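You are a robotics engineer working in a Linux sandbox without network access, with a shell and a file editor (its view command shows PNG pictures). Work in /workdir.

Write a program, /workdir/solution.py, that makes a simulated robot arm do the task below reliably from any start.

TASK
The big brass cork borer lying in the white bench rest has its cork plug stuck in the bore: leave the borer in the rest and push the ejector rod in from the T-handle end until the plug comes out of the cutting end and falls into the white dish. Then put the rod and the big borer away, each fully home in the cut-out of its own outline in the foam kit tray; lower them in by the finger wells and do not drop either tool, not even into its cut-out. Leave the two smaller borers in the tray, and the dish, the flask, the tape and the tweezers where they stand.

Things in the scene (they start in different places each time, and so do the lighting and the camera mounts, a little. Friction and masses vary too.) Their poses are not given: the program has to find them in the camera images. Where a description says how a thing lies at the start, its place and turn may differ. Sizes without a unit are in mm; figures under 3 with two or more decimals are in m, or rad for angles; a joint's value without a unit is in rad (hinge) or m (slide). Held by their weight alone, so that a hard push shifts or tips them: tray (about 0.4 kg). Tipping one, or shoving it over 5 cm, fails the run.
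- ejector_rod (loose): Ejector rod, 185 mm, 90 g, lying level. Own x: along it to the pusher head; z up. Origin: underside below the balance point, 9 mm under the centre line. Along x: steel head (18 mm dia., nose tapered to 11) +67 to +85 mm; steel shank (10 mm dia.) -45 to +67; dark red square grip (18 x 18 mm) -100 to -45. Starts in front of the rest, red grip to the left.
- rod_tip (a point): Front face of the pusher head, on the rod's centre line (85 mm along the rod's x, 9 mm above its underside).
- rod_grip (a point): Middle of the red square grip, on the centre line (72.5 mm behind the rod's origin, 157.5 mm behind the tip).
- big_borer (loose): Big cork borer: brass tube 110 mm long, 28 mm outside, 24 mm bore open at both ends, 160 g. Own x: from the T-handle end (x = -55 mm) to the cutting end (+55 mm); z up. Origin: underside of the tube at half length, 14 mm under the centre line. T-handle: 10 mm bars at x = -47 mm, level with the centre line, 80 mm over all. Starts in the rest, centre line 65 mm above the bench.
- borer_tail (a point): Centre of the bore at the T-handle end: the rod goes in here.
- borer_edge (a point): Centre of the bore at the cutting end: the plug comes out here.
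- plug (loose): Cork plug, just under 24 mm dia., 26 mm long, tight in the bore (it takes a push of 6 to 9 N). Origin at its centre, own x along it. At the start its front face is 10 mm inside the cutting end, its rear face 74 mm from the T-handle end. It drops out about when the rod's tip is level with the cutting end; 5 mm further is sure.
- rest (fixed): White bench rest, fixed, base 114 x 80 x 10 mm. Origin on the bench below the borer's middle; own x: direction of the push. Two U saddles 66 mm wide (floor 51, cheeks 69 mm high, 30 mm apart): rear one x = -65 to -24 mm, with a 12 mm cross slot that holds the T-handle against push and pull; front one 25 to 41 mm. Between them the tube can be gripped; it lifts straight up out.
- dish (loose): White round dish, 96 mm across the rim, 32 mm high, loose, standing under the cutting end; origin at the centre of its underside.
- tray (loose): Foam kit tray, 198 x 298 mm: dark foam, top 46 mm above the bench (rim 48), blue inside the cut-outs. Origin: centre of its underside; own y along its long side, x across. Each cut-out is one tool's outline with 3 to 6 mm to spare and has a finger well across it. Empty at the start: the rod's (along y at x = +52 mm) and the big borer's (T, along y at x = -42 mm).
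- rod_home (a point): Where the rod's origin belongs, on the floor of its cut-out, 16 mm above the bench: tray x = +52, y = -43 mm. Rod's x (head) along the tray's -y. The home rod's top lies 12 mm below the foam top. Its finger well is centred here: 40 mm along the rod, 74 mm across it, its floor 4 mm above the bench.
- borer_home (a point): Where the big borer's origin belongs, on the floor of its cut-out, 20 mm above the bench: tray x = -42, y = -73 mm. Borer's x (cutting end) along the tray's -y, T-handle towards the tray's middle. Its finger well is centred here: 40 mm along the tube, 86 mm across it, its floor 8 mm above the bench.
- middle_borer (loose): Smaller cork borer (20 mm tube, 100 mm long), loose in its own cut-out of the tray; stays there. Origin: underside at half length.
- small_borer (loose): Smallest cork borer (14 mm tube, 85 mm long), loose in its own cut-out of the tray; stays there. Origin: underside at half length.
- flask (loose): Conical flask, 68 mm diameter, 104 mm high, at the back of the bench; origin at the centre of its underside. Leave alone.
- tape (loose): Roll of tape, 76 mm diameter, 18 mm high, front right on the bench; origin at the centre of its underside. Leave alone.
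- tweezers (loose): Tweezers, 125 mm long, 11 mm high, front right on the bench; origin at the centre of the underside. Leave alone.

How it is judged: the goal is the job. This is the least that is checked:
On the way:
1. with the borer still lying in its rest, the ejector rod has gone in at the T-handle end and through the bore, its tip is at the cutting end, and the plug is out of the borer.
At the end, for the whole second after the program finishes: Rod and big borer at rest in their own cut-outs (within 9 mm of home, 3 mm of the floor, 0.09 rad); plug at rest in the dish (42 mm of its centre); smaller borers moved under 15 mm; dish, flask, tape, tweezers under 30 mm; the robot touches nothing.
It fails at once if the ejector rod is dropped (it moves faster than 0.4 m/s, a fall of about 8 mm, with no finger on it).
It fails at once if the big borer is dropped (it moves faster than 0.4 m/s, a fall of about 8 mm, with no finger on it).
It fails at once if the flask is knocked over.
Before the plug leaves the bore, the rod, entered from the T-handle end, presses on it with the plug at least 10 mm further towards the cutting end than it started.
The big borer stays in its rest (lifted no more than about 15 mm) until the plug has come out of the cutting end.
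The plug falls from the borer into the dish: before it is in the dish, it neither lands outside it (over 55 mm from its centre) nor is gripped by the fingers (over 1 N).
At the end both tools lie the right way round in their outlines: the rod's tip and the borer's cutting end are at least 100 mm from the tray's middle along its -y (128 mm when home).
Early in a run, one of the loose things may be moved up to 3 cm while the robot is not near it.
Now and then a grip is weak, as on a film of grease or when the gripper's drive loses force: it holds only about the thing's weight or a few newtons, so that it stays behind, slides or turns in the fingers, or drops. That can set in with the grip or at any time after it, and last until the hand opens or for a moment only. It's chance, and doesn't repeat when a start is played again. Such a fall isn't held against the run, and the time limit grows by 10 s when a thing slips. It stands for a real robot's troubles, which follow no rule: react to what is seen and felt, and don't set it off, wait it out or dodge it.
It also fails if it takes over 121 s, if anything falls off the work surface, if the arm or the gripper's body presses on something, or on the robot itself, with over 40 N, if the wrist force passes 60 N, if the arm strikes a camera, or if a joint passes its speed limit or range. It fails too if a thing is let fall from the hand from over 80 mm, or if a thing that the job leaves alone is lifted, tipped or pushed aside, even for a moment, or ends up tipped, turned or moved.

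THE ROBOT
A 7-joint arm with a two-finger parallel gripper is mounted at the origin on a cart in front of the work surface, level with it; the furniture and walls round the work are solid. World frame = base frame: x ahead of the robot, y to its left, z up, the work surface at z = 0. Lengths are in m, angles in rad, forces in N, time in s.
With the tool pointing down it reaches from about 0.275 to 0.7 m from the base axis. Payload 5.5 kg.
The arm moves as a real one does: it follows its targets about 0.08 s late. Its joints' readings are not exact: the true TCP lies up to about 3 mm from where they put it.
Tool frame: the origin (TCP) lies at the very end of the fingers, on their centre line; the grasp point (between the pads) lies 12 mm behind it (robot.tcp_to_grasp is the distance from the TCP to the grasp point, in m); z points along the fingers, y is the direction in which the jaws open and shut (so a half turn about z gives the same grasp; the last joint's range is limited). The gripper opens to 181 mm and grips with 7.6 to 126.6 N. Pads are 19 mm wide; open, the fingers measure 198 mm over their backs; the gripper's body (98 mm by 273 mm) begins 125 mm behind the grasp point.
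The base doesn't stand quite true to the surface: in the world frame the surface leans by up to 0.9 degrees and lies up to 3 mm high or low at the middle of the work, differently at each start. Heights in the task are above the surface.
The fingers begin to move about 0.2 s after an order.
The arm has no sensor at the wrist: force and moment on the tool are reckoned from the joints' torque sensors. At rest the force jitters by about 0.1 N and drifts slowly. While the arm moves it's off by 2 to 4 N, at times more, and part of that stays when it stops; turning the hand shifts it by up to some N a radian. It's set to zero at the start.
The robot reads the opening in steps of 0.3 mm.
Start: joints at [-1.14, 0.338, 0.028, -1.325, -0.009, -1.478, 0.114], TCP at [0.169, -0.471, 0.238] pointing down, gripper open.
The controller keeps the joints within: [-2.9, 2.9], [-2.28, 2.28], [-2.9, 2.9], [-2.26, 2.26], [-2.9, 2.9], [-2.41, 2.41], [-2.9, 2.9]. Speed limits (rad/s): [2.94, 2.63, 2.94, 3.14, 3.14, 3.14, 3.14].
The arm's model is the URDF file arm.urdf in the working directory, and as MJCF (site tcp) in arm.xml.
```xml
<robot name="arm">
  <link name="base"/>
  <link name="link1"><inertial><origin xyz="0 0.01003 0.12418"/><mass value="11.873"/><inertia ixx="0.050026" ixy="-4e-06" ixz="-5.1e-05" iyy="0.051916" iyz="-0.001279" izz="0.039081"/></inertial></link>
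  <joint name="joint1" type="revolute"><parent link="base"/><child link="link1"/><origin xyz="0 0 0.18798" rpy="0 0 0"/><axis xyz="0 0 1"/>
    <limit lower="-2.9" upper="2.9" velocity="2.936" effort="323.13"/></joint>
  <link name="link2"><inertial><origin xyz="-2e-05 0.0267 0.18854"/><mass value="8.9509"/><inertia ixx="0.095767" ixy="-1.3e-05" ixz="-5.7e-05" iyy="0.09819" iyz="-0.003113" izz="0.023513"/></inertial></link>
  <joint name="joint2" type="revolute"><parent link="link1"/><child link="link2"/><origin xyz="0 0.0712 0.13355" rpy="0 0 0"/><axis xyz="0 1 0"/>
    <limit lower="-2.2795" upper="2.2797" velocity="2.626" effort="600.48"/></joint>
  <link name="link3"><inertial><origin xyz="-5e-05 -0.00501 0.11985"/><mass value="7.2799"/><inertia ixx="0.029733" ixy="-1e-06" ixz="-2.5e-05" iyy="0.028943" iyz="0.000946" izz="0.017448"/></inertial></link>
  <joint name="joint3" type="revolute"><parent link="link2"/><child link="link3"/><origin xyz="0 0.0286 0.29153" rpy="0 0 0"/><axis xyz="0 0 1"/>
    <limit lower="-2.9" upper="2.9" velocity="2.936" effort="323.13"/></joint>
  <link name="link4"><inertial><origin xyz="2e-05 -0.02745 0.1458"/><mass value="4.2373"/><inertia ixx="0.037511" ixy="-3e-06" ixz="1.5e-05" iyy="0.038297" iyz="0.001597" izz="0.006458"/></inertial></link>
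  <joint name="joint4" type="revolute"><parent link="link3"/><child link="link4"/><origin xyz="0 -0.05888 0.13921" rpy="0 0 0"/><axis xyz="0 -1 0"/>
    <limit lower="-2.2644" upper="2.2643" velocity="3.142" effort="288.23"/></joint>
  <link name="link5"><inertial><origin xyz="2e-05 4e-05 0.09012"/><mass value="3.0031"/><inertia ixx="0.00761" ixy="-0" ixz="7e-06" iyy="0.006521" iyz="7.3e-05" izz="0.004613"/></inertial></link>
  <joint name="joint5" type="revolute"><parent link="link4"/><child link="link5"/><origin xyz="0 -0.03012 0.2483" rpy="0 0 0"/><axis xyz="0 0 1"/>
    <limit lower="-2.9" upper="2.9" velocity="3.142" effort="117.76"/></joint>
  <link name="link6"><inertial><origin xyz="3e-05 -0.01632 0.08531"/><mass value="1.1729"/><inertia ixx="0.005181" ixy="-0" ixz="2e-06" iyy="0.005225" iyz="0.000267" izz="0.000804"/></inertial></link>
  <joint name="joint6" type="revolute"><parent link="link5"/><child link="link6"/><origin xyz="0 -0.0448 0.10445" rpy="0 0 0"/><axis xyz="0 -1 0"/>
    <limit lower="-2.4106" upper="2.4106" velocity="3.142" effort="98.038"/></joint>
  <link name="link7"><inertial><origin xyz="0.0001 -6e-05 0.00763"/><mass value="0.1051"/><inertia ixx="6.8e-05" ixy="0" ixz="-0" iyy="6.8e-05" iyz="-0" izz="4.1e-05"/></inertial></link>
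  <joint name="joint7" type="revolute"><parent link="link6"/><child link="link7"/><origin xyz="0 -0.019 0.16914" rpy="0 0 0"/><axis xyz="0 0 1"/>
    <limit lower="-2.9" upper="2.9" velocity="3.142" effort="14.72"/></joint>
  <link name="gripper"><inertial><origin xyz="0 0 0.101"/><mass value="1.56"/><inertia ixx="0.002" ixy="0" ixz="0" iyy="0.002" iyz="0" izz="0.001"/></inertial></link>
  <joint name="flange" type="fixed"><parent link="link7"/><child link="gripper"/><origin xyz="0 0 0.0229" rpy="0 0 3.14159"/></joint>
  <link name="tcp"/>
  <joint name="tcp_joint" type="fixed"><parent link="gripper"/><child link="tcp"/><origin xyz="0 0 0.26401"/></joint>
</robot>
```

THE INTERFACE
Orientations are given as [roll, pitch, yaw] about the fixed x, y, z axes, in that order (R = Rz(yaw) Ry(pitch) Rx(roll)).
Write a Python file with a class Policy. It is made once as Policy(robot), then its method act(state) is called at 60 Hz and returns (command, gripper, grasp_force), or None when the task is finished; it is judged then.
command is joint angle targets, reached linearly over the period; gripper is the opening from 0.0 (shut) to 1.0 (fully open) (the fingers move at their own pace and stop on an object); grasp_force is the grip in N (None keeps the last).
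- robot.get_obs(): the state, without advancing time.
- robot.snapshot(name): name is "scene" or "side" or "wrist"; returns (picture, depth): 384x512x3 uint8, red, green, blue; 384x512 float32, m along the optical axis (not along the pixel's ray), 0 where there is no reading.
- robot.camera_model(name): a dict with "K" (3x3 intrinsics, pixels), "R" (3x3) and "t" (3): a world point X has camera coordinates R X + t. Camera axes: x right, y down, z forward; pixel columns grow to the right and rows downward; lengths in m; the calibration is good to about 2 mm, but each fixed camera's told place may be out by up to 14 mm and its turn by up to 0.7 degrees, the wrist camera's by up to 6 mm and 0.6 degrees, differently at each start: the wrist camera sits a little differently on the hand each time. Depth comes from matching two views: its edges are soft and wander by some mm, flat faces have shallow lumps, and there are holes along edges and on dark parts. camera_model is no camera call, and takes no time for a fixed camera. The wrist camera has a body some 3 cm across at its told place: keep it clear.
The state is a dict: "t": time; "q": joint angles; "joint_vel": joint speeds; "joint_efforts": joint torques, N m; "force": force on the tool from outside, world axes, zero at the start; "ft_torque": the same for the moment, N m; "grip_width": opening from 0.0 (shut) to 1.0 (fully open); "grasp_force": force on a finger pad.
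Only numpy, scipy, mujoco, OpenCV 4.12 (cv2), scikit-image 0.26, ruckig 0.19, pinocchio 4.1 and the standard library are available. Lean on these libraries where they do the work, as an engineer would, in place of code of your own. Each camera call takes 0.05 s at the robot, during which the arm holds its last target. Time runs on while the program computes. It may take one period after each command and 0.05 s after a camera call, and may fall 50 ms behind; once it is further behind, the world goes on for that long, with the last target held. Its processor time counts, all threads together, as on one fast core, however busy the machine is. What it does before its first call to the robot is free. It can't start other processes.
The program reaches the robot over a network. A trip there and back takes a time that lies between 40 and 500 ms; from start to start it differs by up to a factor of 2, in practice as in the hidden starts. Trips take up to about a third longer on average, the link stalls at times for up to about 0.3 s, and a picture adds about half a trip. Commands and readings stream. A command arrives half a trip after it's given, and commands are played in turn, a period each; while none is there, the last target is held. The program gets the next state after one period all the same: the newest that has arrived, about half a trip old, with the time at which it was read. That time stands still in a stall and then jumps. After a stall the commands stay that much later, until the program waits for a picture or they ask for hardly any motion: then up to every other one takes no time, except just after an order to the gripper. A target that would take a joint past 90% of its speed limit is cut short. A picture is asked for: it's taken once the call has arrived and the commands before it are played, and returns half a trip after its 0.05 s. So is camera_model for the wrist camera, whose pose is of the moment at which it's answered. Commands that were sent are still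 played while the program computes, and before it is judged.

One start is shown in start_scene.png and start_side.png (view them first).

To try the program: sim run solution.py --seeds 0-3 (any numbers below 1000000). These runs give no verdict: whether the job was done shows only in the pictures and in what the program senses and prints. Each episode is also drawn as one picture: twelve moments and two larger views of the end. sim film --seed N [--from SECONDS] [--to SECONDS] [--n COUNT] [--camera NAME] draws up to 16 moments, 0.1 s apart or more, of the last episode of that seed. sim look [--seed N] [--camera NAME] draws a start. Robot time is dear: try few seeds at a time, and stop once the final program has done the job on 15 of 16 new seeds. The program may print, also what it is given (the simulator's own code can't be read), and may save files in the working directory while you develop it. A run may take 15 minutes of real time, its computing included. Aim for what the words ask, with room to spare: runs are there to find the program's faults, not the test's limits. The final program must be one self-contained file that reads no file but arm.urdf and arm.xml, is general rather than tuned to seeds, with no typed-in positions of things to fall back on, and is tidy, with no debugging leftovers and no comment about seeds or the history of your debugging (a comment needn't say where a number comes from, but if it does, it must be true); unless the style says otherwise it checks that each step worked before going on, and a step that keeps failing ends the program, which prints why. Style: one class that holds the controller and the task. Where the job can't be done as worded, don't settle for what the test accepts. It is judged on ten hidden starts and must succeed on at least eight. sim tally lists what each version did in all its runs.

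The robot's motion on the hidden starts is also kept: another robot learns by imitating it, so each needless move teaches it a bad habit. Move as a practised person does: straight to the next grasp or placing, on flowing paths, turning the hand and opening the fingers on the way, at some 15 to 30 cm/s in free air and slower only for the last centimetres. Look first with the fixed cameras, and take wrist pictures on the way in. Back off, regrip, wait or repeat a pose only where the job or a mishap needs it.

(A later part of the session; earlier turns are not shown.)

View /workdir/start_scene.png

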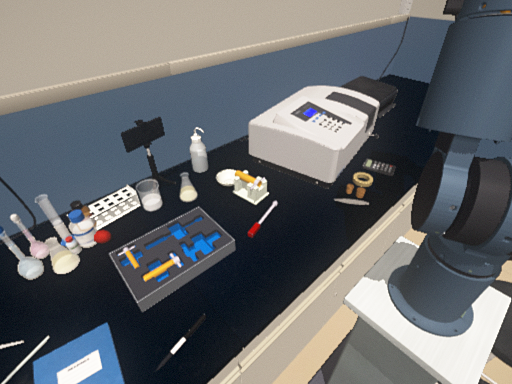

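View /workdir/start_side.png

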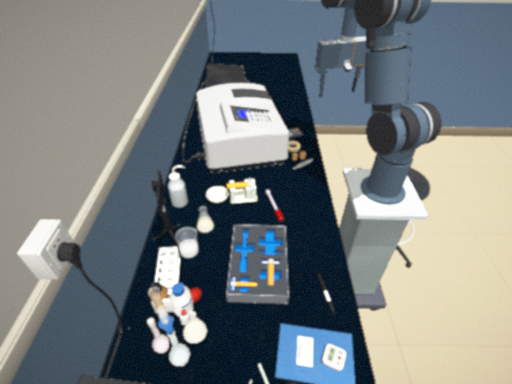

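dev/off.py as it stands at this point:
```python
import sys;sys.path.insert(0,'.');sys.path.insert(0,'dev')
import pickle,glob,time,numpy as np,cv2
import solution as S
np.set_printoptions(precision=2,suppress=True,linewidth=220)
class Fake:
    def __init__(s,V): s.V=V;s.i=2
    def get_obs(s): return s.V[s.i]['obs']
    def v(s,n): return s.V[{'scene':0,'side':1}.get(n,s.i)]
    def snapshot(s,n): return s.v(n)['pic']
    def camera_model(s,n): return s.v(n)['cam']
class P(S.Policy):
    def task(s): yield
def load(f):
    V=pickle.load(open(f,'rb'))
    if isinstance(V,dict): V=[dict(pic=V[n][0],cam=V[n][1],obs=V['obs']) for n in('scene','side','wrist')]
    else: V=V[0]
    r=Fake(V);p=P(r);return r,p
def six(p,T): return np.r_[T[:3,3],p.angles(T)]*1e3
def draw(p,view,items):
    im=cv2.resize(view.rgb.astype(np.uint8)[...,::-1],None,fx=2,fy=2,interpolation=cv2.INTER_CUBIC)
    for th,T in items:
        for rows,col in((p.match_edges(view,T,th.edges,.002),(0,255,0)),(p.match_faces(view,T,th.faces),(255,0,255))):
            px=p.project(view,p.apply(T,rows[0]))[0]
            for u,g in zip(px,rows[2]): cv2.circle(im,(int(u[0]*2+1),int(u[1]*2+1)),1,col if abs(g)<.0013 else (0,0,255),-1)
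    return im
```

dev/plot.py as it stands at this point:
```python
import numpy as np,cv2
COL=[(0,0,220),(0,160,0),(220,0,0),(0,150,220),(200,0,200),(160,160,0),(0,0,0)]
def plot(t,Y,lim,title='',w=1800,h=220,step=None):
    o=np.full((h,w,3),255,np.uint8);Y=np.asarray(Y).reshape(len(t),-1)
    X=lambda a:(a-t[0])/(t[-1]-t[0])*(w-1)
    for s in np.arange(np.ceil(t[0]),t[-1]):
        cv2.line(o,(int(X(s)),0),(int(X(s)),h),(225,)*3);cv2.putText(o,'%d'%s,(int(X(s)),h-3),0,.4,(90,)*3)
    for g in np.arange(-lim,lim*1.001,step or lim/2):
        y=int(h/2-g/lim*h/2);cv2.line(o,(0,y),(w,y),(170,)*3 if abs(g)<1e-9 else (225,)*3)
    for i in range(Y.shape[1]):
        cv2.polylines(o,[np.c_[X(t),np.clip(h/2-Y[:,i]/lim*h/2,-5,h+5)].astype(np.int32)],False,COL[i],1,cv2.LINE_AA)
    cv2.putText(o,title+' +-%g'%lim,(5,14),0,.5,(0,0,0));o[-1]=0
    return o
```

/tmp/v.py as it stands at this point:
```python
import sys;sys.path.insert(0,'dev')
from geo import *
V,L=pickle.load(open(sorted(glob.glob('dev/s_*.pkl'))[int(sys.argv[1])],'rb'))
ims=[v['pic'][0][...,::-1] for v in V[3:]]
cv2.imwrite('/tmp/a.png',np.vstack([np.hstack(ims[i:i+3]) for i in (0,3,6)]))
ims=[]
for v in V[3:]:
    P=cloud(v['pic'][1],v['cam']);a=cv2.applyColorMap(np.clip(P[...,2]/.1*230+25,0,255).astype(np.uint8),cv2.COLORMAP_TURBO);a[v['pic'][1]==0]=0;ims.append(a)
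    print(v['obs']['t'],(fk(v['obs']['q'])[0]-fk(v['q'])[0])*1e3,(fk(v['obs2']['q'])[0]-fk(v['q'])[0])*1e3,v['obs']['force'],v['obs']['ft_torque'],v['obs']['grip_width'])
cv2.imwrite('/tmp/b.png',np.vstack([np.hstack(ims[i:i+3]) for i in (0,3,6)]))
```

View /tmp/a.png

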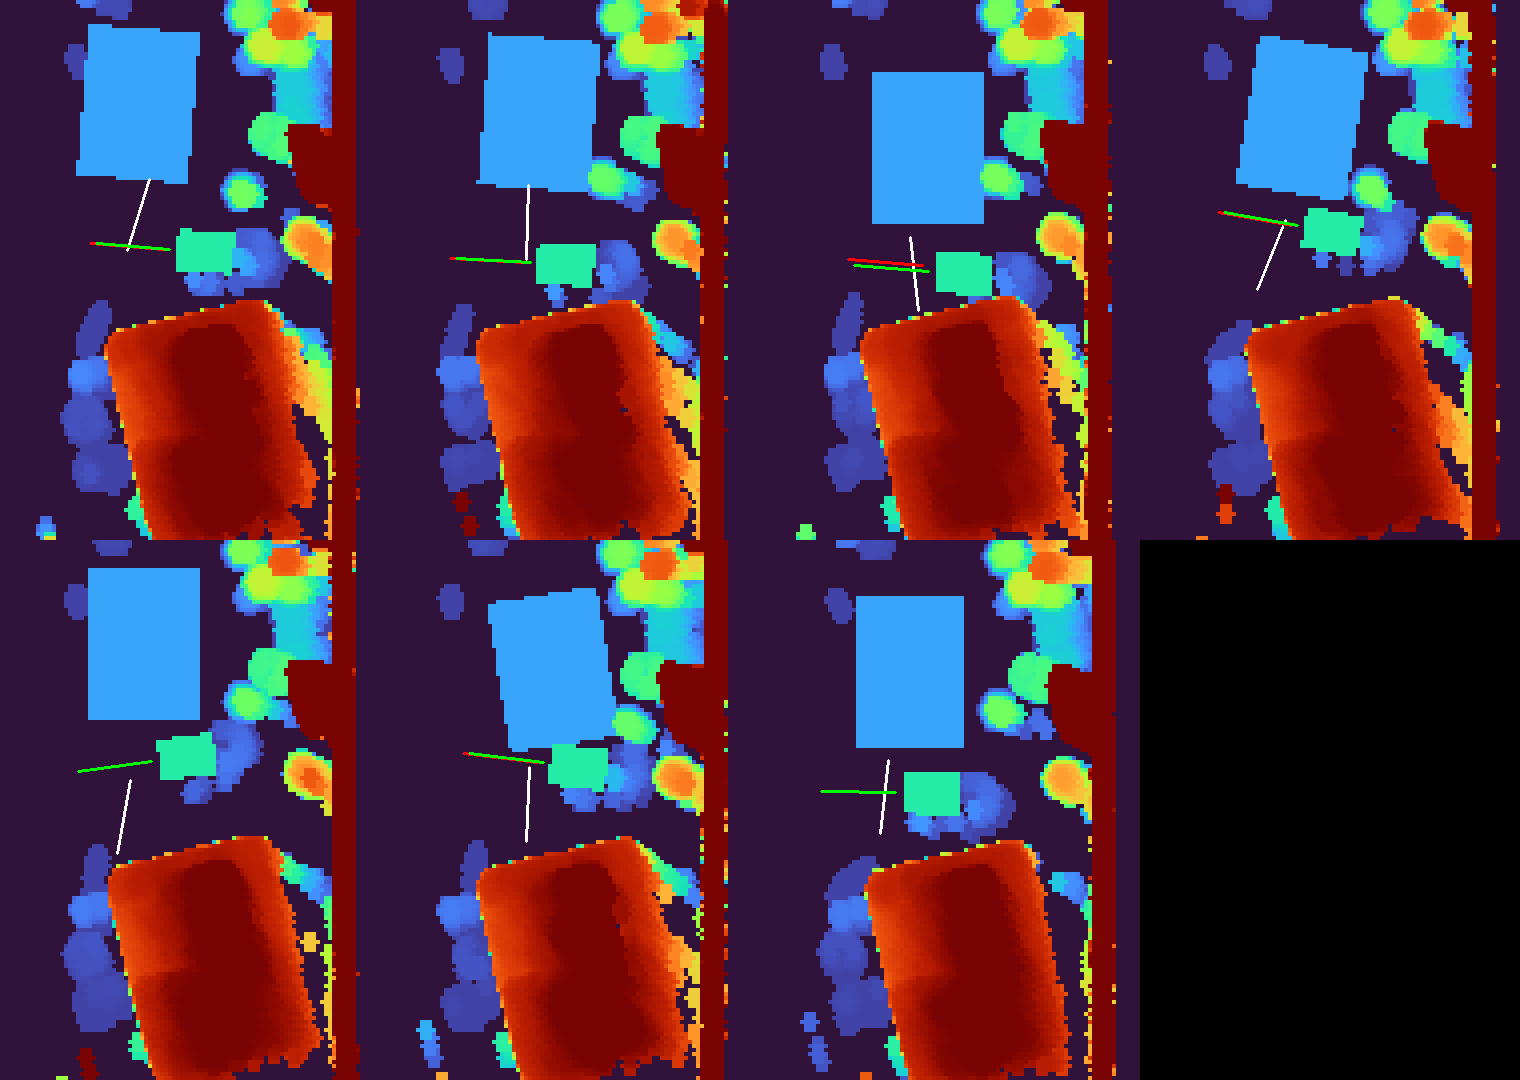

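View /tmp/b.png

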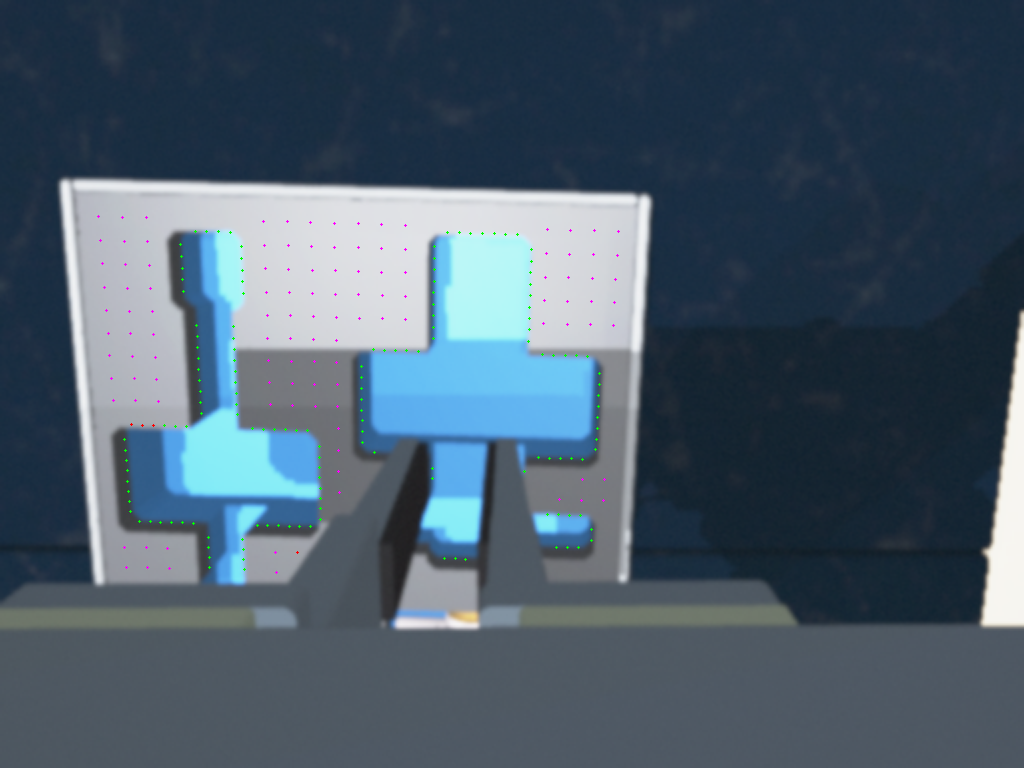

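```bash
cd /workdir; python dev/mk.py; sim run dev/run.py --seeds 0
```

```text
seed 0: ran (35.76 s, 1.0 s of it while the program computed)
  peaks (forces smoothed over 0.04 s; joint_speed as a share of its limit): {'wrist_N': 4.57, 'joint_speed': 0.54}
  printed:
    dev/r_21980996.pkl
    5.0 locate rod [  529.3   120.2    10.3     0.2    11.6 -1656. ] [0.31, 0.93]
    5.0 locate borer [636.   34.1  65.    2.3  10.1  81.8] [0.72, 0.53, 0.97]
    6.9 pick rod True w 17.8 F 28.4 roll 0.00
    9.4 grip True [70.7  0.   7.   0.1 -0.   0. ] [71.   0.2  6.7  0.2  0.  -1. ] 0.95
    12.9 push True 117.1 lean -0.18
    16.1 locate rod [441.3  34.7  10.   16.6   2.9  79.5] [0.97]
    17.8 pick rod True w 9.3 F 20.0 roll -0.00
    20.6 tray [553.8 420.    3.3   9.9   1.9 -29.6] [0.82]
    20.6 grip True [-0.3 -0.   6.7 16.4 -0.3  0. ] [ 0.7  0.2  6.8 16.4  1.6  0.3] 0.72
    23.2 locate rod [  605.    376.     27.5    -1.9    11.6 -1600.6] [0.87]
    23.2 tray [553.  419.1   2.8   6.7   0.8 -27.5] [0.91]
    23.2 home rod True [-1.5  1.2  0.1 -1.1  4.9 -2.2]
    25.9 locate borer [635.5  34.   64.   31.1  11.3  79.9] [0.96, 0.53, 0.96]
    28.0 pick borer True w 28.1 F 20.0 roll -0.18
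    30.9 tray [552.6 419.    2.9   7.6   2.8 -38.2] [0.79]
    30.9 grip True [  3.8  -0.   11.2 211.1   0.2   0. ] [  4.2   0.3  12.1 211.1  -4.4  -1.1] 0.91
    33.3 locate borer [  507.7   347.8    36.9    -2.7    13.  -1606.7] [0.89]
    33.3 tray [554.5 420.1   4.1  13.2   0.4 -39.6] [0.75, 0.07]
    33.3 home borer True [ 0.6 -1.8 -0.2 -2.3 -0.2  3.7]
    34.2 END
seed 0 drawn, picture: /workdir/pics/film_11_0.png
1 run
```

View /workdir/pics/film_11_0.png

```bash
cd /workdir; cat > dev/show.py <<'E'
import sys;sys.path.insert(0,'dev')
from off import *;from plot import plot
from scipy.spatial import cKDTree
f=sys.argv[1] if len(sys.argv)>1 else sorted(glob.glob('dev/r_*.pkl'))[-1]
D=pickle.load(open(f,'rb'));r=Fake([D['V'][0]]*3);p=P(r);p.mount=D['mount'];p.wrist_k=D['k']
ims=[]
for i,v in enumerate(D['V']):
    if i<2: continue
    if v['name']!='wrist': ims.append(cv2.resize(v['pic'][0][...,::-1],(640,480))[:400]);continue
    view=p.make_view(*v['pic'],p.wrist_k,p.forward(v['obs']['q'])@p.mount);best={}
    for j,n,T,q,g in D['fits']:
        n=n.replace('rodpart','rod')
        if j==i and q>best.get(n,(0,-1))[1]: best[n]=(T,q)
    a=draw(p,view,[(getattr(p,n),T) for n,(T,q) in best.items()])[:640];cv2.putText(a,'%.1f'%v['obs']['t'],(5,30),0,1,(0,255,255),2)
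    ims.append(cv2.resize(a,(640,400),interpolation=cv2.INTER_AREA))
ims+=[ims[0]*0]*(-len(ims)%3);cv2.imwrite('/tmp/a.png',np.vstack([np.hstack(ims[i:i+3]) for i in range(0,len(ims),3)]))
L=D['log'];t=np.array([l[0]['t'] for l in L]);H=np.array([p.forward(l[0]['q'])[:3,3] for l in L]);C=np.array([p.forward(l[1])[:3,3] for l in L])
dev=[]
for i in range(len(L)):
    c=C[max(0,i-60):i+1];c=np.stack([np.interp(np.arange(0,len(c)-.99,.05),np.arange(len(c)),x) for x in c.T],1);d=H[i]-c;dev.append(d[np.linalg.norm(d,axis=1).argmin()])
sp=np.r_[0,np.linalg.norm(np.diff(C,axis=0),axis=1)*60]
cv2.imwrite('/tmp/b.png',np.vstack([plot(t,np.array(dev)*1e3,4,'off path xyz',step=1,h=300),plot(t,np.c_[H[:,2],sp]-.15,.15,'z(red), cmd speed(green) -0.15',step=.05,h=300),plot(t,[l[0]['force'] for l in L],16,'force',step=4,h=300),plot(t,[(l[0]['grip_width']*181,l[0]['grasp_force']) for l in L],50,'width, grip',step=10)]))
E
python dev/show.py
```

View /tmp/a.png

View /tmp/b.png

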